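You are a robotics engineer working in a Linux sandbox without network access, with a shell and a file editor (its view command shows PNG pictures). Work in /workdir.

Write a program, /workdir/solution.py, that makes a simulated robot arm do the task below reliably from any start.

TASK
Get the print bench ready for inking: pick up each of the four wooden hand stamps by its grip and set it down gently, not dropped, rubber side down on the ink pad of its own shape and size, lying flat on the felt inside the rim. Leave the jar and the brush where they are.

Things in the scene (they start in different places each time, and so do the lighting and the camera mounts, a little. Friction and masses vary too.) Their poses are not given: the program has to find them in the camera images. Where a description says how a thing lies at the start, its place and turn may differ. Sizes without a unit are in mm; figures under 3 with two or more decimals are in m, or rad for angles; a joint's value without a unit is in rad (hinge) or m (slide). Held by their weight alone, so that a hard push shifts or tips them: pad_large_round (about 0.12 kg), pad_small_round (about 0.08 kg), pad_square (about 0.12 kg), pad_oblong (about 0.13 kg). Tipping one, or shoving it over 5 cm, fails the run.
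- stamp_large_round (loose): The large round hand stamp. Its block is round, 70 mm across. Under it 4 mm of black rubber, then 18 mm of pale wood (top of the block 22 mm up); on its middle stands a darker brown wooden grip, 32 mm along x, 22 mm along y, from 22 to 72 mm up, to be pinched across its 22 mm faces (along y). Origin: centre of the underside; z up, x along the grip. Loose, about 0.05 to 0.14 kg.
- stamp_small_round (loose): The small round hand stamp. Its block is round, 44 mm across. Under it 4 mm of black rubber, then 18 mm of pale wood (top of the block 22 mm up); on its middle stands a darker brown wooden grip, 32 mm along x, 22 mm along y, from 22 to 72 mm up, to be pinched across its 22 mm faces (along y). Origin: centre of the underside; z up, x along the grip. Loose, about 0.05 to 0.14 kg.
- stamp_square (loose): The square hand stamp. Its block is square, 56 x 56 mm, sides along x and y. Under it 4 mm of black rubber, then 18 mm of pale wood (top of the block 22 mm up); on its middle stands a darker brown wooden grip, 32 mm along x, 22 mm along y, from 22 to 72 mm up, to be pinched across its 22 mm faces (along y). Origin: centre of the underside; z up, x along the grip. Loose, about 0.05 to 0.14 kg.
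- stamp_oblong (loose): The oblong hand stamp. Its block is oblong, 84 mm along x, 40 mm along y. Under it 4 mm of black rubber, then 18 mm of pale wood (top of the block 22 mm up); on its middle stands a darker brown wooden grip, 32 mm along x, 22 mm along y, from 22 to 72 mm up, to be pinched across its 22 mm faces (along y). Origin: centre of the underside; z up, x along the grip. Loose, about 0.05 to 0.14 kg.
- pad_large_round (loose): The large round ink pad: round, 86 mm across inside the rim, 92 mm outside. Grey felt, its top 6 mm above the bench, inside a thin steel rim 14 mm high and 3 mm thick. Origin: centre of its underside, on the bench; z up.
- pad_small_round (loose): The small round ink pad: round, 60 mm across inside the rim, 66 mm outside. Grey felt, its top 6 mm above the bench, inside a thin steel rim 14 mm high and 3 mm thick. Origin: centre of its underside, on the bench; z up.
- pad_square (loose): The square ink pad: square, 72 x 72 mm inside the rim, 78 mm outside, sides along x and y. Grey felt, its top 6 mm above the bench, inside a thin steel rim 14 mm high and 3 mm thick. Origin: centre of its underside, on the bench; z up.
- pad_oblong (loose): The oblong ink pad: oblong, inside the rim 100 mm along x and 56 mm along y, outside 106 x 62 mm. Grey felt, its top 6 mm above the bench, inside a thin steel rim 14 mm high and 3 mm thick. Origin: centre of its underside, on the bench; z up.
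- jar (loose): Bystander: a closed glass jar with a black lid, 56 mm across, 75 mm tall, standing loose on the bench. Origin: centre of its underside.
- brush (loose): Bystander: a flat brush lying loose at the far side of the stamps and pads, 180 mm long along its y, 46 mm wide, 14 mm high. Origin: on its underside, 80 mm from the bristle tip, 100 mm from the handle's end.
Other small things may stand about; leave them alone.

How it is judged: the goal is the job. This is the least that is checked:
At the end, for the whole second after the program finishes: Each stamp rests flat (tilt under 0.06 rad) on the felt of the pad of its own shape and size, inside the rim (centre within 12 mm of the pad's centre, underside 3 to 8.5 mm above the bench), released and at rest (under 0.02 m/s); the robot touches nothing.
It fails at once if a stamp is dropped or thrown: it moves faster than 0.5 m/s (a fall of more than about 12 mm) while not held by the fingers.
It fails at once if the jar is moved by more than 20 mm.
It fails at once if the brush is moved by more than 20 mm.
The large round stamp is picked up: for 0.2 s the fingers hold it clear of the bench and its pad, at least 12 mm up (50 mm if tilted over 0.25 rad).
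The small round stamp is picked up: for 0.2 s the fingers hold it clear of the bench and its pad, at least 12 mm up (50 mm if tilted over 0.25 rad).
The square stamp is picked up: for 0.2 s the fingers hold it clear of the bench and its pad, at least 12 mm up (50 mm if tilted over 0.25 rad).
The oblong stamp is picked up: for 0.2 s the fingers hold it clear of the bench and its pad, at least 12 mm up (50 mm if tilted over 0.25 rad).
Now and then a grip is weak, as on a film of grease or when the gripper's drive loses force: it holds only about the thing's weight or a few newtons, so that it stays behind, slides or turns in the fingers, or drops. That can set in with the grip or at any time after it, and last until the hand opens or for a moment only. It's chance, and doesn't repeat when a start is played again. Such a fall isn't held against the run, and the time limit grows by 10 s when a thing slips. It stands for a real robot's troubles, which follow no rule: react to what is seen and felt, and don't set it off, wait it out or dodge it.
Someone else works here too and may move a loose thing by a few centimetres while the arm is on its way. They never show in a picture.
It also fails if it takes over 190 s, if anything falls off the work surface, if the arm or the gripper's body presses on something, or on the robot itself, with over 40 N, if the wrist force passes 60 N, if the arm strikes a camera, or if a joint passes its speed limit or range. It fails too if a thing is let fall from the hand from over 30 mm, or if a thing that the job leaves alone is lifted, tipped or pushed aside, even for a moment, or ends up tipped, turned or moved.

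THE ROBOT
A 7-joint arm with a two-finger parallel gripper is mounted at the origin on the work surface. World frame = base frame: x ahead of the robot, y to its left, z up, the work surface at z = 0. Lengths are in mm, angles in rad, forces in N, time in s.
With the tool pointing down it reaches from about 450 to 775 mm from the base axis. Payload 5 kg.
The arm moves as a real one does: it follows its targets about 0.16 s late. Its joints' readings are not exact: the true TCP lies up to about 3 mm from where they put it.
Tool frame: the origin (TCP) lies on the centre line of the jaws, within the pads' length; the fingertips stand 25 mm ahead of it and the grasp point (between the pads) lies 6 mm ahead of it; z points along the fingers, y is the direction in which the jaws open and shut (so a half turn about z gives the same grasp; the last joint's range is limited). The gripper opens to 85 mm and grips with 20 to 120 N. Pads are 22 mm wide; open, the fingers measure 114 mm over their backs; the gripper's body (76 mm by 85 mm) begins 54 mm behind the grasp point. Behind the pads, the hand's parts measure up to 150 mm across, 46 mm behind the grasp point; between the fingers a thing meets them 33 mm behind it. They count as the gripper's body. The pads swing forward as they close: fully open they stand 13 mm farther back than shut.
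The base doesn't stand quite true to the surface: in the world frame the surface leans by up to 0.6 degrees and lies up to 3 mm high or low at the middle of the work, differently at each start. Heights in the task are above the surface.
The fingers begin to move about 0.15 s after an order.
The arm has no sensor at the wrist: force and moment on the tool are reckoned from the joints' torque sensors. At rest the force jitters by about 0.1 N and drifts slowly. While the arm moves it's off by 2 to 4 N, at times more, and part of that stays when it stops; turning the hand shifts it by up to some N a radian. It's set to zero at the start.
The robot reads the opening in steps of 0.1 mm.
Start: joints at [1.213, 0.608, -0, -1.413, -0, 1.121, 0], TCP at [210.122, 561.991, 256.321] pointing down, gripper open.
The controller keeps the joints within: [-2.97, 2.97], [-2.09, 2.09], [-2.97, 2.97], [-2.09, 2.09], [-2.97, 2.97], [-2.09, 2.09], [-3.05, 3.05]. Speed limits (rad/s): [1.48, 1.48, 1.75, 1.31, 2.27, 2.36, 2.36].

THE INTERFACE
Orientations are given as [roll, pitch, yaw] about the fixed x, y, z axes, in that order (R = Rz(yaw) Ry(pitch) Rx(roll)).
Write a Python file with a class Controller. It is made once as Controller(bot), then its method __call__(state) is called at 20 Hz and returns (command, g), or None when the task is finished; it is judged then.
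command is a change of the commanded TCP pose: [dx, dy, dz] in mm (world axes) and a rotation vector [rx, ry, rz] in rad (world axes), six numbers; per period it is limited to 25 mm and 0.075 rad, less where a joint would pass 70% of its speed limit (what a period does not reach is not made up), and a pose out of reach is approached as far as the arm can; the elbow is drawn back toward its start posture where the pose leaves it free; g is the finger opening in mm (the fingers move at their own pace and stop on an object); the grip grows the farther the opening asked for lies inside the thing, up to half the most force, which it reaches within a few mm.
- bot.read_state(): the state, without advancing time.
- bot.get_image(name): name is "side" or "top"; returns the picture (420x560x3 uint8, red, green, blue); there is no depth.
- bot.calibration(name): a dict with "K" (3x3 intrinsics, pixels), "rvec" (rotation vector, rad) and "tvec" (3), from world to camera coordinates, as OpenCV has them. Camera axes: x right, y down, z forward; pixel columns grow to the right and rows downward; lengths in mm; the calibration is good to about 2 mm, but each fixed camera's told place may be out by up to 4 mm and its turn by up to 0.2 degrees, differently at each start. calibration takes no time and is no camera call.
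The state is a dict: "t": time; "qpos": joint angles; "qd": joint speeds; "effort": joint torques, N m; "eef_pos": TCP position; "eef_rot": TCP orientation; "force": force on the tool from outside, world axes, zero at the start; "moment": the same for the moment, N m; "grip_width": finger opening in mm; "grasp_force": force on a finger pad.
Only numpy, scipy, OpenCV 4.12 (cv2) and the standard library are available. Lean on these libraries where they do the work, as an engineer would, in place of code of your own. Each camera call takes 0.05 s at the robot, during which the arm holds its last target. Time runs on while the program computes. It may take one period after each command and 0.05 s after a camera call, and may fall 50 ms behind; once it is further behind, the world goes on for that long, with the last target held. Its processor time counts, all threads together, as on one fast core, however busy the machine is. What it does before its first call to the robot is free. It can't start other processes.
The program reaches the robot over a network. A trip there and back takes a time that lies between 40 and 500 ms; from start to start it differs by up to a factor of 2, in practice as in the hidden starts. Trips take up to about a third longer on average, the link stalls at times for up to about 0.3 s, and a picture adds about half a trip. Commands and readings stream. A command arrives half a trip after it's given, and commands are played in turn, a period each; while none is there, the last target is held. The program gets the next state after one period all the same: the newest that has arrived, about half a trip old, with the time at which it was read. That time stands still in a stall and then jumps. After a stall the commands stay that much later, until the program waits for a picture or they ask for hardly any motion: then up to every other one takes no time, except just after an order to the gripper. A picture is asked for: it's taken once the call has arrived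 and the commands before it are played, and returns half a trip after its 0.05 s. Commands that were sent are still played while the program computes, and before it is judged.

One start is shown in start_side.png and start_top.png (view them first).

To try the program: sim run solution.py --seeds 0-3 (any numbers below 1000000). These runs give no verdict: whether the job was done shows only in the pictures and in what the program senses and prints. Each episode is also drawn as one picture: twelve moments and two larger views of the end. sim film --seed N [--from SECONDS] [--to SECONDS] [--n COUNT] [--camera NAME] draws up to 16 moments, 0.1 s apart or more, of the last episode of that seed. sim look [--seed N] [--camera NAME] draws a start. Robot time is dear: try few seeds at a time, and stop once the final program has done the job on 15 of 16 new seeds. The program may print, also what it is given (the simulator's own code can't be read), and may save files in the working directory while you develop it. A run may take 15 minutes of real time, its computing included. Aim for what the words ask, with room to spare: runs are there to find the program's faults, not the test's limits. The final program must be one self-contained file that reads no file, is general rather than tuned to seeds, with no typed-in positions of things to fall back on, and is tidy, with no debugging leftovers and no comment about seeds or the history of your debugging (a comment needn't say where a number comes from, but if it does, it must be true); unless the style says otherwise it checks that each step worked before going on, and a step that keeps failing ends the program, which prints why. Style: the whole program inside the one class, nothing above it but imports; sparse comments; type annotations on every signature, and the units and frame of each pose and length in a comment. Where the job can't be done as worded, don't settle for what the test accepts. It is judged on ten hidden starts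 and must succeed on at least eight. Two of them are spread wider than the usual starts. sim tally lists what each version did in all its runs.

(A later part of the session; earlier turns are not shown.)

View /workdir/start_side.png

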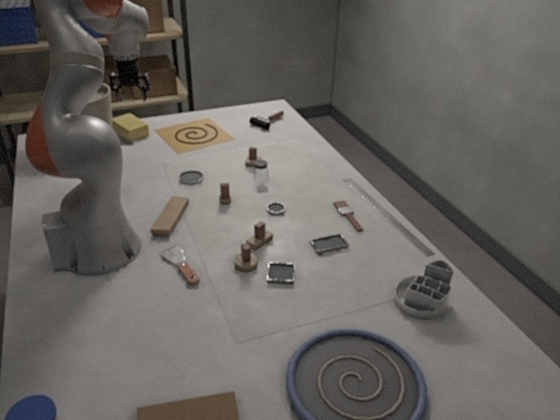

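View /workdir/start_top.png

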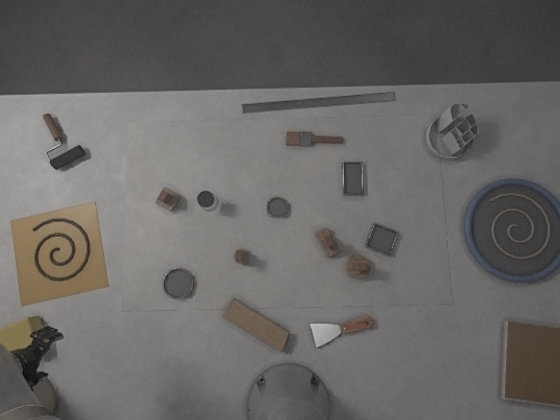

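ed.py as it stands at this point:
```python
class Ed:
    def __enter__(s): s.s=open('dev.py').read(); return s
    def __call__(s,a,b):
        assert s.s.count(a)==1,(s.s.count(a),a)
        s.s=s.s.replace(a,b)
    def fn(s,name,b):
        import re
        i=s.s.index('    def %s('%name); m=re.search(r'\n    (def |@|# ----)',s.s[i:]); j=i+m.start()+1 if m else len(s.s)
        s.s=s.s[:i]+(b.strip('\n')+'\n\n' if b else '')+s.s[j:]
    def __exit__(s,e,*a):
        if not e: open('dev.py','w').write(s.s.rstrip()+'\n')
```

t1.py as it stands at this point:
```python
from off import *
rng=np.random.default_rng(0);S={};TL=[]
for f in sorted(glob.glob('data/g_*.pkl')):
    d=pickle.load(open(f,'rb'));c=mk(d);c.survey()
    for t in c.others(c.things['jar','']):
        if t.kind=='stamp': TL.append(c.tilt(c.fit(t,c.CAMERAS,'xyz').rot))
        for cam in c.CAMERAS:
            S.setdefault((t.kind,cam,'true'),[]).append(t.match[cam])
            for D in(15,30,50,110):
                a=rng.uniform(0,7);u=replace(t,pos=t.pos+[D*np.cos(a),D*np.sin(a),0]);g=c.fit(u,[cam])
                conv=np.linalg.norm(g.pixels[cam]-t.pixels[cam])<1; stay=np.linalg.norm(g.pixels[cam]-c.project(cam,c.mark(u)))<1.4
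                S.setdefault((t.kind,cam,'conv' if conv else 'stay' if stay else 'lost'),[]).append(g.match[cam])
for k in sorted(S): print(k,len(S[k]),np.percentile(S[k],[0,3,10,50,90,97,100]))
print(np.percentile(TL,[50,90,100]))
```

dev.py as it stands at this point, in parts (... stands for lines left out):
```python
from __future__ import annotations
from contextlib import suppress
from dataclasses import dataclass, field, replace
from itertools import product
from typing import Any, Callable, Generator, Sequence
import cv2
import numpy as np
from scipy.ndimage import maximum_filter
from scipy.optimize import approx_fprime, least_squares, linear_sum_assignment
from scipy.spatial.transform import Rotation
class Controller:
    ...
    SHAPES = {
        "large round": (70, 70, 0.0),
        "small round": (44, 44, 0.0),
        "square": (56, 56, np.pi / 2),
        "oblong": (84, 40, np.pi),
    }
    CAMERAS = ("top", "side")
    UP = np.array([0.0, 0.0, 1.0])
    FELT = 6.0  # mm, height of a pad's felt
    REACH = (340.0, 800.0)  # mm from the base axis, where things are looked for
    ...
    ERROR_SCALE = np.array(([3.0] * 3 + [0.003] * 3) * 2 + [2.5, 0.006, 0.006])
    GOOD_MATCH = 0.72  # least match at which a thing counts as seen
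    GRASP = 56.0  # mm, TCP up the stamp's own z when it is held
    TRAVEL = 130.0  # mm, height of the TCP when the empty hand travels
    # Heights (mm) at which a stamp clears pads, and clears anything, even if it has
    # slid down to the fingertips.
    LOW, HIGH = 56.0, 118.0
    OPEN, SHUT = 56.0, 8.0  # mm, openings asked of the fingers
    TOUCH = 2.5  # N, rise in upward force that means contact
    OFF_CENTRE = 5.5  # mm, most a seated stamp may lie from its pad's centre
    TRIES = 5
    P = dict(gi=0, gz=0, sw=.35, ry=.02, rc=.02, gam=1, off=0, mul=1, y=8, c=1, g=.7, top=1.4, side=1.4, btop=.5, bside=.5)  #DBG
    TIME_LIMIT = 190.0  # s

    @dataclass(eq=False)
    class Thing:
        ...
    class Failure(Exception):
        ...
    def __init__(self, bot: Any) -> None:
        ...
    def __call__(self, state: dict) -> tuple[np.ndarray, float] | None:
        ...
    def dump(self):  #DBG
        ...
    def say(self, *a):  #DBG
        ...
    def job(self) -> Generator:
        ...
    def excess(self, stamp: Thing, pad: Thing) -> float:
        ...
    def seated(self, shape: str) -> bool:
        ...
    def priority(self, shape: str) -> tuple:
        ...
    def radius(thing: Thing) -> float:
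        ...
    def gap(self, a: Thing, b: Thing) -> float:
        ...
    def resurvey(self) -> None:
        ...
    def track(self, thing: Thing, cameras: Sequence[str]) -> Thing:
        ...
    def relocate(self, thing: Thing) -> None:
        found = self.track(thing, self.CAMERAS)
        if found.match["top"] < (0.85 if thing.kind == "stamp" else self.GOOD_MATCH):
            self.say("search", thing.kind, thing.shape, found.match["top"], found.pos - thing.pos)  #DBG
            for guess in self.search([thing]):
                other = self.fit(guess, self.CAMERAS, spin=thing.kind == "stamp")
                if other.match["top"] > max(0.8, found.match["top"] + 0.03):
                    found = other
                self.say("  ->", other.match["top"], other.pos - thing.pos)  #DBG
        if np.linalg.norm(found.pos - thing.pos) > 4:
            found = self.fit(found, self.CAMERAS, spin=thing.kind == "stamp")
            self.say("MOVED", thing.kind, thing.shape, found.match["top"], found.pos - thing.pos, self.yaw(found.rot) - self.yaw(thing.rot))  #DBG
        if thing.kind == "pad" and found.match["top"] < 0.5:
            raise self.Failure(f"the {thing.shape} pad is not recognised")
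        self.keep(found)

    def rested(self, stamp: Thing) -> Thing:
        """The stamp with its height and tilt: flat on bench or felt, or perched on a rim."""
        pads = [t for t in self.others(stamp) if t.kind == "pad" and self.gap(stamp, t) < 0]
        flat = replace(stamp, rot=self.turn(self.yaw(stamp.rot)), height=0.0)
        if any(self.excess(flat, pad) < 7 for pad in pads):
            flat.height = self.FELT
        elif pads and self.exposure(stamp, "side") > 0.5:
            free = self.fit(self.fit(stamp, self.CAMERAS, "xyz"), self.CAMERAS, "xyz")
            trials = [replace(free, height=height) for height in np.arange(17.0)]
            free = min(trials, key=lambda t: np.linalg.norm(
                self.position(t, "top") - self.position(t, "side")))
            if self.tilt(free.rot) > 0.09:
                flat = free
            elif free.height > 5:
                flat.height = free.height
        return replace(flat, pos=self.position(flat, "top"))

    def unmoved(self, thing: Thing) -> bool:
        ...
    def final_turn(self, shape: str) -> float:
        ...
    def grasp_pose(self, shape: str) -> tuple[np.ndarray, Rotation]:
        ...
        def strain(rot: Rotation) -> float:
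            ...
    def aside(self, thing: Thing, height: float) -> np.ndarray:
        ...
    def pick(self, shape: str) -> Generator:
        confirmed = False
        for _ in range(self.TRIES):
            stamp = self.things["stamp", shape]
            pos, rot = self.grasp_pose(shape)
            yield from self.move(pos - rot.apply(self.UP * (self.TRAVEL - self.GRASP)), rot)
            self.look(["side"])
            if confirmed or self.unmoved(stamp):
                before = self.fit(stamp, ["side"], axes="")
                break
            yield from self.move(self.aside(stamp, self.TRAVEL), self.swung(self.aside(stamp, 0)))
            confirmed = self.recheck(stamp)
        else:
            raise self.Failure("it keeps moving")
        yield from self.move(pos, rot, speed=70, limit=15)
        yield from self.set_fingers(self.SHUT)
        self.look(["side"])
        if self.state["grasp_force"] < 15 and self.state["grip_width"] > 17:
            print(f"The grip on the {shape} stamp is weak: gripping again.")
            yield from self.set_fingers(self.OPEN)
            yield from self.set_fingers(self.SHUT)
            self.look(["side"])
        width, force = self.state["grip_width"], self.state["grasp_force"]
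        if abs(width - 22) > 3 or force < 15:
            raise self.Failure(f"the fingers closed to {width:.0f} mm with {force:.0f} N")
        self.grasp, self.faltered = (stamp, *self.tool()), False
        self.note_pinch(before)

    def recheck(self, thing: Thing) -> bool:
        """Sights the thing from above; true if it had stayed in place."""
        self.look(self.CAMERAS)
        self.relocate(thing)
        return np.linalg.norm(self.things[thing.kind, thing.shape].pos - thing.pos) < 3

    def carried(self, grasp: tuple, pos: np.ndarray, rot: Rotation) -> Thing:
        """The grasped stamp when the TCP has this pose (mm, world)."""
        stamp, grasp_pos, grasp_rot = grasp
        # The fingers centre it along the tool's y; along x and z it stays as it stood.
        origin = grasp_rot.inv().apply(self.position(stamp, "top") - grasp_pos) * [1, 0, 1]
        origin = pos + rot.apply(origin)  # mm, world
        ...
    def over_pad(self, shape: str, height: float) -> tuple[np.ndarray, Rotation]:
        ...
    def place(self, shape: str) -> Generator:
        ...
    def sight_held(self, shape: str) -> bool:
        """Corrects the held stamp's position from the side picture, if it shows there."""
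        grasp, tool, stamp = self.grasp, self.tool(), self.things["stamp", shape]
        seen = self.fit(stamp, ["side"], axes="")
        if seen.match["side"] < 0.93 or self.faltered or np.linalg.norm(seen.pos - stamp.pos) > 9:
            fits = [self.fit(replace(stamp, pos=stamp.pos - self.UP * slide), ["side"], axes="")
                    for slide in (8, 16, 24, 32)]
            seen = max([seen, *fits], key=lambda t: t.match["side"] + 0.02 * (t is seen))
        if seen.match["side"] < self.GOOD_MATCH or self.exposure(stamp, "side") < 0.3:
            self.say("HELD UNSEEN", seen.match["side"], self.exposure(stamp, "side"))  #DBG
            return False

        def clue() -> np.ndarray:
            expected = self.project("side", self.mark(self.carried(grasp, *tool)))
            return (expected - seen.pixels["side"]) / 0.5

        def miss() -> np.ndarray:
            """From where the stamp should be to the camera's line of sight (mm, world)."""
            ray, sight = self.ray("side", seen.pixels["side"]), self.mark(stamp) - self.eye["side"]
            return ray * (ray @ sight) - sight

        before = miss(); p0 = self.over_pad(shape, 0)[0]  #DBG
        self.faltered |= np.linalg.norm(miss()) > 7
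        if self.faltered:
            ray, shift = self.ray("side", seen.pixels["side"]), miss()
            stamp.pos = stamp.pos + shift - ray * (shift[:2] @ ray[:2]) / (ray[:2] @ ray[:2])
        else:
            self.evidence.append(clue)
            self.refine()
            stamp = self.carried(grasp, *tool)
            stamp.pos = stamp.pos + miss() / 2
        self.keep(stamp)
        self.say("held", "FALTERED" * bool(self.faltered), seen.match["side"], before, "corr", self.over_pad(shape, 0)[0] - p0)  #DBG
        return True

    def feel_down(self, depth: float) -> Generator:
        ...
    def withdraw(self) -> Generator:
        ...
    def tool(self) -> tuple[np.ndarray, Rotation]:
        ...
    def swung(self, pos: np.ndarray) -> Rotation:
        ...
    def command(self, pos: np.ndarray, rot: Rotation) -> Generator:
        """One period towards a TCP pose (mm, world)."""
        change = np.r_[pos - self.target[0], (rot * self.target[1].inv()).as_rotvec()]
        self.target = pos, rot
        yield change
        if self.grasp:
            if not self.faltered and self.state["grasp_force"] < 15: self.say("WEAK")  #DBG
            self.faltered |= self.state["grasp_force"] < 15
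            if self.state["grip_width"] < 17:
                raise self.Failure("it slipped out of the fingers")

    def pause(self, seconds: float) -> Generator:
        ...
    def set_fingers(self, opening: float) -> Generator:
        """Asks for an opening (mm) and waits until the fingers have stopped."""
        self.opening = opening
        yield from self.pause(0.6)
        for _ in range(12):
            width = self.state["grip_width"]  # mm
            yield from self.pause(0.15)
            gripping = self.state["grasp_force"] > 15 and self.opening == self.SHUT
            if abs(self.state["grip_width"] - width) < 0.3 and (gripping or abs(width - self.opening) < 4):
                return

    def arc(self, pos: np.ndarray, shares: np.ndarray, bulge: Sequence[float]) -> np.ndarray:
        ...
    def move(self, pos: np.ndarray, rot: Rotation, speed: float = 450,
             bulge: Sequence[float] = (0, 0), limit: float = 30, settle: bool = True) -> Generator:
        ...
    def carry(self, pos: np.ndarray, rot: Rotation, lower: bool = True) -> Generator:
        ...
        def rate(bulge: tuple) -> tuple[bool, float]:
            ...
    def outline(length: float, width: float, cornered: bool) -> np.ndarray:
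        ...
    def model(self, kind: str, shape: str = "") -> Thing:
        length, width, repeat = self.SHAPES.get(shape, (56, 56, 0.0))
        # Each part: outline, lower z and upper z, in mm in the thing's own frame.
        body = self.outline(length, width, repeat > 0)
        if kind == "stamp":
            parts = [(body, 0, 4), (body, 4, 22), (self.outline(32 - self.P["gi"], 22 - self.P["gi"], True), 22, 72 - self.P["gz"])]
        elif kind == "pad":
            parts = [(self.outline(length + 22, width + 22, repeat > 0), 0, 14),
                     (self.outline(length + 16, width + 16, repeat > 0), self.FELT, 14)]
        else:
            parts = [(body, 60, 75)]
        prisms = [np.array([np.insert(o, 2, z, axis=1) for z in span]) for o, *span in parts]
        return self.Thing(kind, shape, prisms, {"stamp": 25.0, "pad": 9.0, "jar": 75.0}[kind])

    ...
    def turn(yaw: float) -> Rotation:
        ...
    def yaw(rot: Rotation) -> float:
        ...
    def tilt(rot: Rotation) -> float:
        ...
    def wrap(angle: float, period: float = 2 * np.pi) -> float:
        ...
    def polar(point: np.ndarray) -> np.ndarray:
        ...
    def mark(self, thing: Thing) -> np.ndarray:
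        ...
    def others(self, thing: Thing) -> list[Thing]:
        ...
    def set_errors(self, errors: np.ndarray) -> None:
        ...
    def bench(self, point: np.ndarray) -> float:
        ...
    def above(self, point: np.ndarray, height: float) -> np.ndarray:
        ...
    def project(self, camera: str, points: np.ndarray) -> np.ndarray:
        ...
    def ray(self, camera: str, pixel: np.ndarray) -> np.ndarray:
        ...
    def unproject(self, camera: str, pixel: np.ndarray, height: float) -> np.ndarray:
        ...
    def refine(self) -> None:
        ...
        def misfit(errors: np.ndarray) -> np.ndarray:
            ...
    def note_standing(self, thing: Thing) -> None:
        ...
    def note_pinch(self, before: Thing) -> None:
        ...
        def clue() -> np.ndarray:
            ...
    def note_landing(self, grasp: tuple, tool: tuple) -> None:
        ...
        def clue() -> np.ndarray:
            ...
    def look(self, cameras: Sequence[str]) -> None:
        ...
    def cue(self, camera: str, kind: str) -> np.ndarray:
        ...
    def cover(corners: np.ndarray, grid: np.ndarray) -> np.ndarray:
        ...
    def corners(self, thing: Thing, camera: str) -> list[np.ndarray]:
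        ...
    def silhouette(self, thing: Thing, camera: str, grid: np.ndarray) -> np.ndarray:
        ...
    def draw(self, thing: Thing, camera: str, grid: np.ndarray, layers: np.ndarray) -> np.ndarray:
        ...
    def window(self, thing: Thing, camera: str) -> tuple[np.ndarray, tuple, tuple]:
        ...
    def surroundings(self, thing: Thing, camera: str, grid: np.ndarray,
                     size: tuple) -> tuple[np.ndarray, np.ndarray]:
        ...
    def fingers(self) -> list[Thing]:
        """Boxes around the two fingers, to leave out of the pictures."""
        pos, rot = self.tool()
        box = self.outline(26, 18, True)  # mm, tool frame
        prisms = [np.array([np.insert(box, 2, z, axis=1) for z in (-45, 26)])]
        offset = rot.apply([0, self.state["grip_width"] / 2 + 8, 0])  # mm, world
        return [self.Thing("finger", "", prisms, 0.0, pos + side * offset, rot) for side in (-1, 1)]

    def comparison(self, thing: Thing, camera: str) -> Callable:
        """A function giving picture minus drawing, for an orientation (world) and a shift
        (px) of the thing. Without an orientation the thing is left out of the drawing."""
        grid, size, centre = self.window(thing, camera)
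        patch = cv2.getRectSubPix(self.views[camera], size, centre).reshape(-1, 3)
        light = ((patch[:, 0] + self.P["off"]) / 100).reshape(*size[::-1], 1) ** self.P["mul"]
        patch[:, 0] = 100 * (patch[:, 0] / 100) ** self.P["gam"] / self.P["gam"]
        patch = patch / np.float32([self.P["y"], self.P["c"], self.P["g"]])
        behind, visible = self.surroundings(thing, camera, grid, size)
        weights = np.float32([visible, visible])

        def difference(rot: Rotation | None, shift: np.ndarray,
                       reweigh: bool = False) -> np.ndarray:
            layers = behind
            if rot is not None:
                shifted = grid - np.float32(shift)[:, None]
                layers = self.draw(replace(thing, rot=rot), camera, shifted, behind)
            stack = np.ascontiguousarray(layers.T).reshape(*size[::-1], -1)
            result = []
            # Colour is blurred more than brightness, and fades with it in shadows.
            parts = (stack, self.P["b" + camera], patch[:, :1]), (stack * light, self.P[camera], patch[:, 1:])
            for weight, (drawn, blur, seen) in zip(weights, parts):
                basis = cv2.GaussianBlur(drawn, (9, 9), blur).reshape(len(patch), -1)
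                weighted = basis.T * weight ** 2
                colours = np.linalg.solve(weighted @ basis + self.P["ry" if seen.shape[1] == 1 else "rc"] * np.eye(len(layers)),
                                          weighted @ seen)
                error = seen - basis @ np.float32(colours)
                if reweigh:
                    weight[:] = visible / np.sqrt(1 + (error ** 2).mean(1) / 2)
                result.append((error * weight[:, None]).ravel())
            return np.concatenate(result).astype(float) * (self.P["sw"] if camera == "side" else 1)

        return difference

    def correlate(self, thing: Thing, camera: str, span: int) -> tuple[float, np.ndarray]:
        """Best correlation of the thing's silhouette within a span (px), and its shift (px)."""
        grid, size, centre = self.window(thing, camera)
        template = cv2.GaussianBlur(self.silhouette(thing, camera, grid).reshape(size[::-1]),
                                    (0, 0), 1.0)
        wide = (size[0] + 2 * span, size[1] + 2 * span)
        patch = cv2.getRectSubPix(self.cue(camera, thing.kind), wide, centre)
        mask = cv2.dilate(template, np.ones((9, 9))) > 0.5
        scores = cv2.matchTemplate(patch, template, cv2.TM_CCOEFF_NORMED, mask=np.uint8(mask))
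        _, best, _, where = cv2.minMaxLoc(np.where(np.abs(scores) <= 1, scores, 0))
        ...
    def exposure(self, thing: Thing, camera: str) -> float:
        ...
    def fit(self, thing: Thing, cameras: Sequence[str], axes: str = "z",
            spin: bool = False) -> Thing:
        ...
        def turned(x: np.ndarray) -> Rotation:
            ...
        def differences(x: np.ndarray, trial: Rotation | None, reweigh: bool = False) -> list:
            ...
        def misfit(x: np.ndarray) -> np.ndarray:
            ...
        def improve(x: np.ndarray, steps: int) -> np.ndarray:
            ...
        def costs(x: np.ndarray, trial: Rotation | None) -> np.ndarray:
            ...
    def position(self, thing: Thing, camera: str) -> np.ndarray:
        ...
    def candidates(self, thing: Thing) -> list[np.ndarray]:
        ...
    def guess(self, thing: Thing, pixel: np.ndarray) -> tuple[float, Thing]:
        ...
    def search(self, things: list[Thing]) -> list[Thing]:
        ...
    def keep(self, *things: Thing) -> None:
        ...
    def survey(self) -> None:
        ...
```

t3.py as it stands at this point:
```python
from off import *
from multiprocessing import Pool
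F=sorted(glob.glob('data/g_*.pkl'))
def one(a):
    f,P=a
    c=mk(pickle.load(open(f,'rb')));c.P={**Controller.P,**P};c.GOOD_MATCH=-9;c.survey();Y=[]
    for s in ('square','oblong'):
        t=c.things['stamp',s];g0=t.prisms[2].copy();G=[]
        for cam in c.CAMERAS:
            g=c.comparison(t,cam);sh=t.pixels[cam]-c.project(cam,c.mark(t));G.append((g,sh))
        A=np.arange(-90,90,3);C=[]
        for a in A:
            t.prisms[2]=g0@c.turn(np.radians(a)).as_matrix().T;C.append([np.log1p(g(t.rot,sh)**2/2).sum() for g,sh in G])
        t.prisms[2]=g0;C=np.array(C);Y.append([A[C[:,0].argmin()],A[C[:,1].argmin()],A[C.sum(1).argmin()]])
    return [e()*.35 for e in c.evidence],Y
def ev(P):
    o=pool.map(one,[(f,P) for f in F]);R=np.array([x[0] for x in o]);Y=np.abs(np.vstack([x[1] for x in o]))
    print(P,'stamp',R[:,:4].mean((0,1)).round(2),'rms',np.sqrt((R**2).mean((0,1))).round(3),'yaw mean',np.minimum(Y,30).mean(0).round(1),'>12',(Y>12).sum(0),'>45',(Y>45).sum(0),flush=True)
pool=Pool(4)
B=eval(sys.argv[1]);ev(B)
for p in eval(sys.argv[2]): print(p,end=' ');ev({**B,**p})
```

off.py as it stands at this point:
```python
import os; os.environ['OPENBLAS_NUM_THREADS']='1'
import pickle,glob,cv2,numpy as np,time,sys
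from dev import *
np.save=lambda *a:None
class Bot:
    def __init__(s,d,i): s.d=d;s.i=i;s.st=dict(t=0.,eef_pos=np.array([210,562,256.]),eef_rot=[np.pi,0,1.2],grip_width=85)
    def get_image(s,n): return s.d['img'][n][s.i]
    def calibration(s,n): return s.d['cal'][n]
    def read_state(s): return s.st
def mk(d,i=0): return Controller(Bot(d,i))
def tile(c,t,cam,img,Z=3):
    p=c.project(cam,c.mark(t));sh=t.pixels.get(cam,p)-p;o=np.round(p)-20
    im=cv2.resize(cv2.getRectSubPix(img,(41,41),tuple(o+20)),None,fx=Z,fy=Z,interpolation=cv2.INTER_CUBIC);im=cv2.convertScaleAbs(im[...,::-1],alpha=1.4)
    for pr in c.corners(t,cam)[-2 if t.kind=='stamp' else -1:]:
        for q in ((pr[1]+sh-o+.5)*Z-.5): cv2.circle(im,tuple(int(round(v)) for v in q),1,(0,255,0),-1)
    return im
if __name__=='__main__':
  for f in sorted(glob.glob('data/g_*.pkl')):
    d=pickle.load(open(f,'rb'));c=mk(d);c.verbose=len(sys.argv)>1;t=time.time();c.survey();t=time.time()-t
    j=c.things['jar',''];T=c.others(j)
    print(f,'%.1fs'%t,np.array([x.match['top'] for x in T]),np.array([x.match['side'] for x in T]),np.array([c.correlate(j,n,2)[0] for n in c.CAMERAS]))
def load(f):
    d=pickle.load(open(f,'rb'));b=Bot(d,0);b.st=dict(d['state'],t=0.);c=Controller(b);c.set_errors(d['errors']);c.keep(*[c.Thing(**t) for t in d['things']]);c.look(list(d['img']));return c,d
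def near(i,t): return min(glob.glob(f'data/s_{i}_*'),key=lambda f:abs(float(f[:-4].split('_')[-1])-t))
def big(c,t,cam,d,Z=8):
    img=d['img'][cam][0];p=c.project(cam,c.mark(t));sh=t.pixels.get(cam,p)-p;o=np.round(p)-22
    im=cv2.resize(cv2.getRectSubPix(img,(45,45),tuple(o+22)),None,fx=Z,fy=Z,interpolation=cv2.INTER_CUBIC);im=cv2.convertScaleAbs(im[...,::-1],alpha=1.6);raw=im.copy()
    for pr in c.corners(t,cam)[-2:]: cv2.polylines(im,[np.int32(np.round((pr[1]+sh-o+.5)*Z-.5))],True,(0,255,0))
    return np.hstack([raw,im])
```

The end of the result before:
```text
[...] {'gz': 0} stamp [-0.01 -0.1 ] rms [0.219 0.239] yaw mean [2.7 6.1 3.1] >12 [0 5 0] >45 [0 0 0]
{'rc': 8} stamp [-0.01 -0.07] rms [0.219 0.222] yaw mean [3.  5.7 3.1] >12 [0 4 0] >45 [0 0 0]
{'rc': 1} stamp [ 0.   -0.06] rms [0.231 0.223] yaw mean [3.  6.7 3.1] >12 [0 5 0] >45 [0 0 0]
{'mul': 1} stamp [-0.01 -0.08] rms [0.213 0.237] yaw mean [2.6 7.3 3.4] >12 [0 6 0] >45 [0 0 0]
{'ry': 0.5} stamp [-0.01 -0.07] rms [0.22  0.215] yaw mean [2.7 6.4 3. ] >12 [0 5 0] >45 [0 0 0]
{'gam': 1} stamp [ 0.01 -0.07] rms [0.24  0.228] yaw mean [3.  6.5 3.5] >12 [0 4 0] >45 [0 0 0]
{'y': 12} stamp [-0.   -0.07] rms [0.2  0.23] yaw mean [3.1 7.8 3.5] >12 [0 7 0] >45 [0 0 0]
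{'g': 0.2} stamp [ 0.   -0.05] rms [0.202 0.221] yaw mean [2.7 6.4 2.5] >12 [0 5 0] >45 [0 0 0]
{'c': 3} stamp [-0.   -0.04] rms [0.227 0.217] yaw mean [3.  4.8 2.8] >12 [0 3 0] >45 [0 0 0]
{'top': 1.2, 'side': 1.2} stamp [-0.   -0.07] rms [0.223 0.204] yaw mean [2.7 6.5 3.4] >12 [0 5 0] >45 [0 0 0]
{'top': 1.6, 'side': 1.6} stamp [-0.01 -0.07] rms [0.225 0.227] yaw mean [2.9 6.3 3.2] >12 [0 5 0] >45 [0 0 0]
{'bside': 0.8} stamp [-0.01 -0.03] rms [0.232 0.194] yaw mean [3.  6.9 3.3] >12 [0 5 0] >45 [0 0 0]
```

```bash
cd /workdir; python3 - <<'E'
from ed import Ed
import re
with Ed() as r:
    r('''            parts = [(body, 0, 4), (body, 4, 22), (self.outline(32 - self.P["gi"], 22 - self.P["gi"], True), 22, 72 - self.P["gz"])]
''','''            # In the pictures the grip looks a little smaller than it measures.
            parts = [(body, 0, 4), (body, 4, 22), (self.outline(28.5, 18.5, True), 22, 70.5)]
''')
    r.s=re.sub(r'    P = dict.*\n','',r.s)
    r.fn('comparison','''
    def comparison(self, thing: Thing, camera: str) -> Callable:
        """A function giving picture minus drawing for an orientation (world) and shift (px).

        Without an orientation the thing is left out of the drawing.
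        """
        grid, size, centre = self.window(thing, camera)
        patch = cv2.getRectSubPix(self.views[camera], size, centre).reshape(-1, 3)
        # Brightness and colour, each in units of its usual misfit.
        planes = patch[:, :1] ** 2 / 1600, patch[:, 1:] / np.float32([2.0, 0.25])
        light = (patch[:, 0].reshape(*size[::-1], 1) / 100) ** 0.8
        behind, visible = self.surroundings(thing, camera, grid, size)
        weights = np.float32([visible, visible])
        trust = 1.0 if camera == "top" else 0.4

        def difference(rot: Rotation | None, shift: np.ndarray,
                       reweigh: bool = False) -> np.ndarray:
            layers = behind
            if rot is not None:
                shifted = grid - np.float32(shift)[:, None]
                layers = self.draw(replace(thing, rot=rot), camera, shifted, behind)
            stack = np.ascontiguousarray(layers.T).reshape(*size[::-1], -1)
            # Colour is blurred more than brightness, and fades with it in shadows.
            drawn = (cv2.GaussianBlur(stack, (5, 5), 0.65),
                     cv2.GaussianBlur(stack * light, (9, 9), 1.4))
            result = []
            for seen, basis, weight, ridge in zip(planes, drawn, weights, (0.2, 3.0)):
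                basis = basis.reshape(len(seen), -1)
                weighted = basis.T * weight ** 2
                colours = np.linalg.solve(weighted @ basis + ridge * np.eye(len(layers)),
                                          weighted @ seen)
                error = seen - basis @ np.float32(colours)
                if reweigh:
                    weight[:] = visible / np.sqrt(1 + (error ** 2).mean(1) / 2)
                result.append((error * weight[:, None]).ravel())
            return trust * np.concatenate(result).astype(float)

        return difference
''')
    r('self.exposure(stamp, "side") < 0.3:','self.exposure(stamp, "side") < 0.18:')
    r('''        if np.linalg.norm(found.pos - thing.pos) > 4:
''','''        if np.linalg.norm((found.pos - thing.pos)[:2]) > 4:
''')
    r('''        if thing.kind == "pad" and found.match["top"] < 0.5:
''','''        elif thing.kind == "pad" and self.exposure(found, "top") < 0.8:
            found = replace(thing, match=found.match)  # its uncovered sighting is the better one
        if thing.kind == "pad" and found.match["top"] < 0.4:
''')
    r('''        flat = replace(stamp, rot=self.turn(self.yaw(stamp.rot)), height=0.0)
        if any(self.excess(flat, pad) < 7 for pad in pads):
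            flat.height = self.FELT
        elif pads and''','''        flat = replace(stamp, rot=self.turn(self.yaw(stamp.rot)), height=self.FELT)
        flat.pos = self.position(flat, "top")
        if any(self.excess(flat, pad) < self.OFF_CENTRE for pad in pads):
            return flat
        flat.height = self.FELT if any(self.excess(flat, pad) < 15 for pad in pads) else 0.0
        if pads and''')
    r("elif free.height > 5:","elif free.height > 9:")
    r("OFF_CENTRE = 5.5  # mm, most a seated stamp may lie from its pad's centre","OFF_CENTRE = 6.0  # mm, most of the play in its pad that a seated stamp may take up")
    i=r.s.index("        yield from self.move(pos, rot, speed=70, limit=15)"); j=r.s.index("    def recheck")
    r.s=r.s[:i]+'''        yield from self.move(pos, rot, speed=70, limit=15)
        yield from self.grip(shape, before)

    def grip(self, shape: str, before: Thing) -> Generator:
        """Closes the fingers until they sit firmly and squarely across the grip."""
        twists = iter((0.25, -0.5, 0.25))
        for attempt in range(3):
            stamp = self.things["stamp", shape]
            yield from self.set_fingers(self.SHUT)
            self.look(["side"])
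            width, force = self.state["grip_width"], self.state["grasp_force"]  # mm, N
            if 19 < width < 23 + attempt and force > self.FIRM:
                self.grasp, self.faltered = (stamp, *self.tool()), False
                self.note_pinch(before)
                return
            print(f"Poor grip on the {shape} stamp: {width:.1f} mm, {force:.0f} N.")
            if width <= 19:
                break
            yield from self.set_fingers(self.OPEN)
            if width >= 23:
                twist = np.pi / 2 if width > 30 else next(twists)
                self.keep(replace(stamp, rot=stamp.rot * self.turn(twist)))
                yield from self.move(*self.grasp_pose(shape), limit=15)
        raise self.Failure("the fingers get no proper hold of it")

'''+r.s[j:]
    r.s=r.s.replace('["grasp_force"] < 15','["grasp_force"] < self.FIRM').replace('["grasp_force"] > 15','["grasp_force"] > self.FIRM')
    r("    TOUCH =","    FIRM = 15.0  # N, least pad force of a sound grip\n    TOUCH =")
E
python3 t1.py; cat > t4.py <<'E'
from off import *
for i in (208,3006,22133,3052,22962,6199,11310):
    g=mk(pickle.load(open(f'data/g_{i}.pkl','rb')));g.survey()
    F=sorted(glob.glob(f'data/s_{i}_*'));c,d=load(F[0])
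    print(i,'new-old',*[np.round((g.unproject('top',g.things[k].pixels['top'],10)-g.unproject('top',c.things[k].pixels['top'],10))[:2],1) for k in g.things if k[0]!='jar'])
    c,d=load(F[-1]);c.keep(*[replace(t,pos=c.position(t,'top')) for t in g.things.values() if t.kind=='pad']);c.resurvey()
    print('    ',*[(np.round((c.things['stamp',s].pos-c.things['pad',s].pos)[:2],1).tolist(),'%.2f %.2f'%(c.things['stamp',s].match['top'],c.things['pad',s].match['top'])) for s in c.SHAPES])
c,d=load(near(6199,59.2));t=c.things['stamp','square'];rows=[]
for sl in(0,8,16):
    x=c.fit(replace(t,pos=t.pos-c.UP*sl),['side'],'');print(x.match,x.pixels['side']-c.project('side',c.mark(t)));rows.append(big(c,x,'side',d,6))
cv2.imwrite('a.png',np.hstack(rows))
E
python3 t4.py
```

View /workdir/a.png

```text
('pad', 'side', 'conv') 106 [0.66 0.79 0.83 0.91 0.94 0.95 0.96]
('pad', 'side', 'lost') 130 [-0.03  0.02  0.04  0.5   0.88  0.91  0.92]
('pad', 'side', 'stay') 36 [-0.35 -0.16  0.01  0.06  0.3   0.43  0.45]
('pad', 'side', 'true') 68 [0.7  0.83 0.88 0.92 0.94 0.95 0.96]
('pad', 'top', 'conv') 75 [0.73 0.8  0.82 0.88 0.93 0.94 0.96]
('pad', 'top', 'lost') 129 [-0.2  -0.05  0.01  0.28  0.82  0.87  0.92]
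('pad', 'top', 'stay') 68 [-0.15 -0.14 -0.11  0.    0.08  0.15  0.44]
('pad', 'top', 'true') 68 [0.76 0.81 0.84 0.89 0.93 0.95 0.96]
('stamp', 'side', 'conv') 98 [0.74 0.8  0.88 0.94 0.96 0.97 0.98]
('stamp', 'side', 'lost') 124 [-0.16  0.01  0.12  0.67  0.9   0.92  0.97]
('stamp', 'side', 'stay') 50 [-0.02 -0.01  0.01  0.06  0.41  0.5   0.52]
('stamp', 'side', 'true') 68 [0.73 0.87 0.9  0.94 0.97 0.97 0.98]
('stamp', 'top', 'conv') 85 [0.82 0.85 0.87 0.92 0.94 0.96 0.97]
('stamp', 'top', 'lost') 108 [-0.23 -0.01  0.03  0.3   0.78  0.88  0.92]
('stamp', 'top', 'stay') 79 [-0.52 -0.05 -0.03  0.03  0.16  0.3   0.4 ]
('stamp', 'top', 'true') 68 [0.86 0.87 0.9  0.93 0.95 0.96 0.97]
[0.04 0.06 0.1 ]
Traceback (most recent call last):
  File "/workdir/t4.py", line 5, in <module>
    print(i,'new-old',*[np.round((g.unproject('top',g.things[k].pixels['top'],10)-g.unproject('top',c.things[k].pixels['top'],10))[:2],1) for k in g.things if k[0]!='jar'])
                                                                                                    ~~~~~~~~^^^
KeyError: ('pad', 'large round')
```

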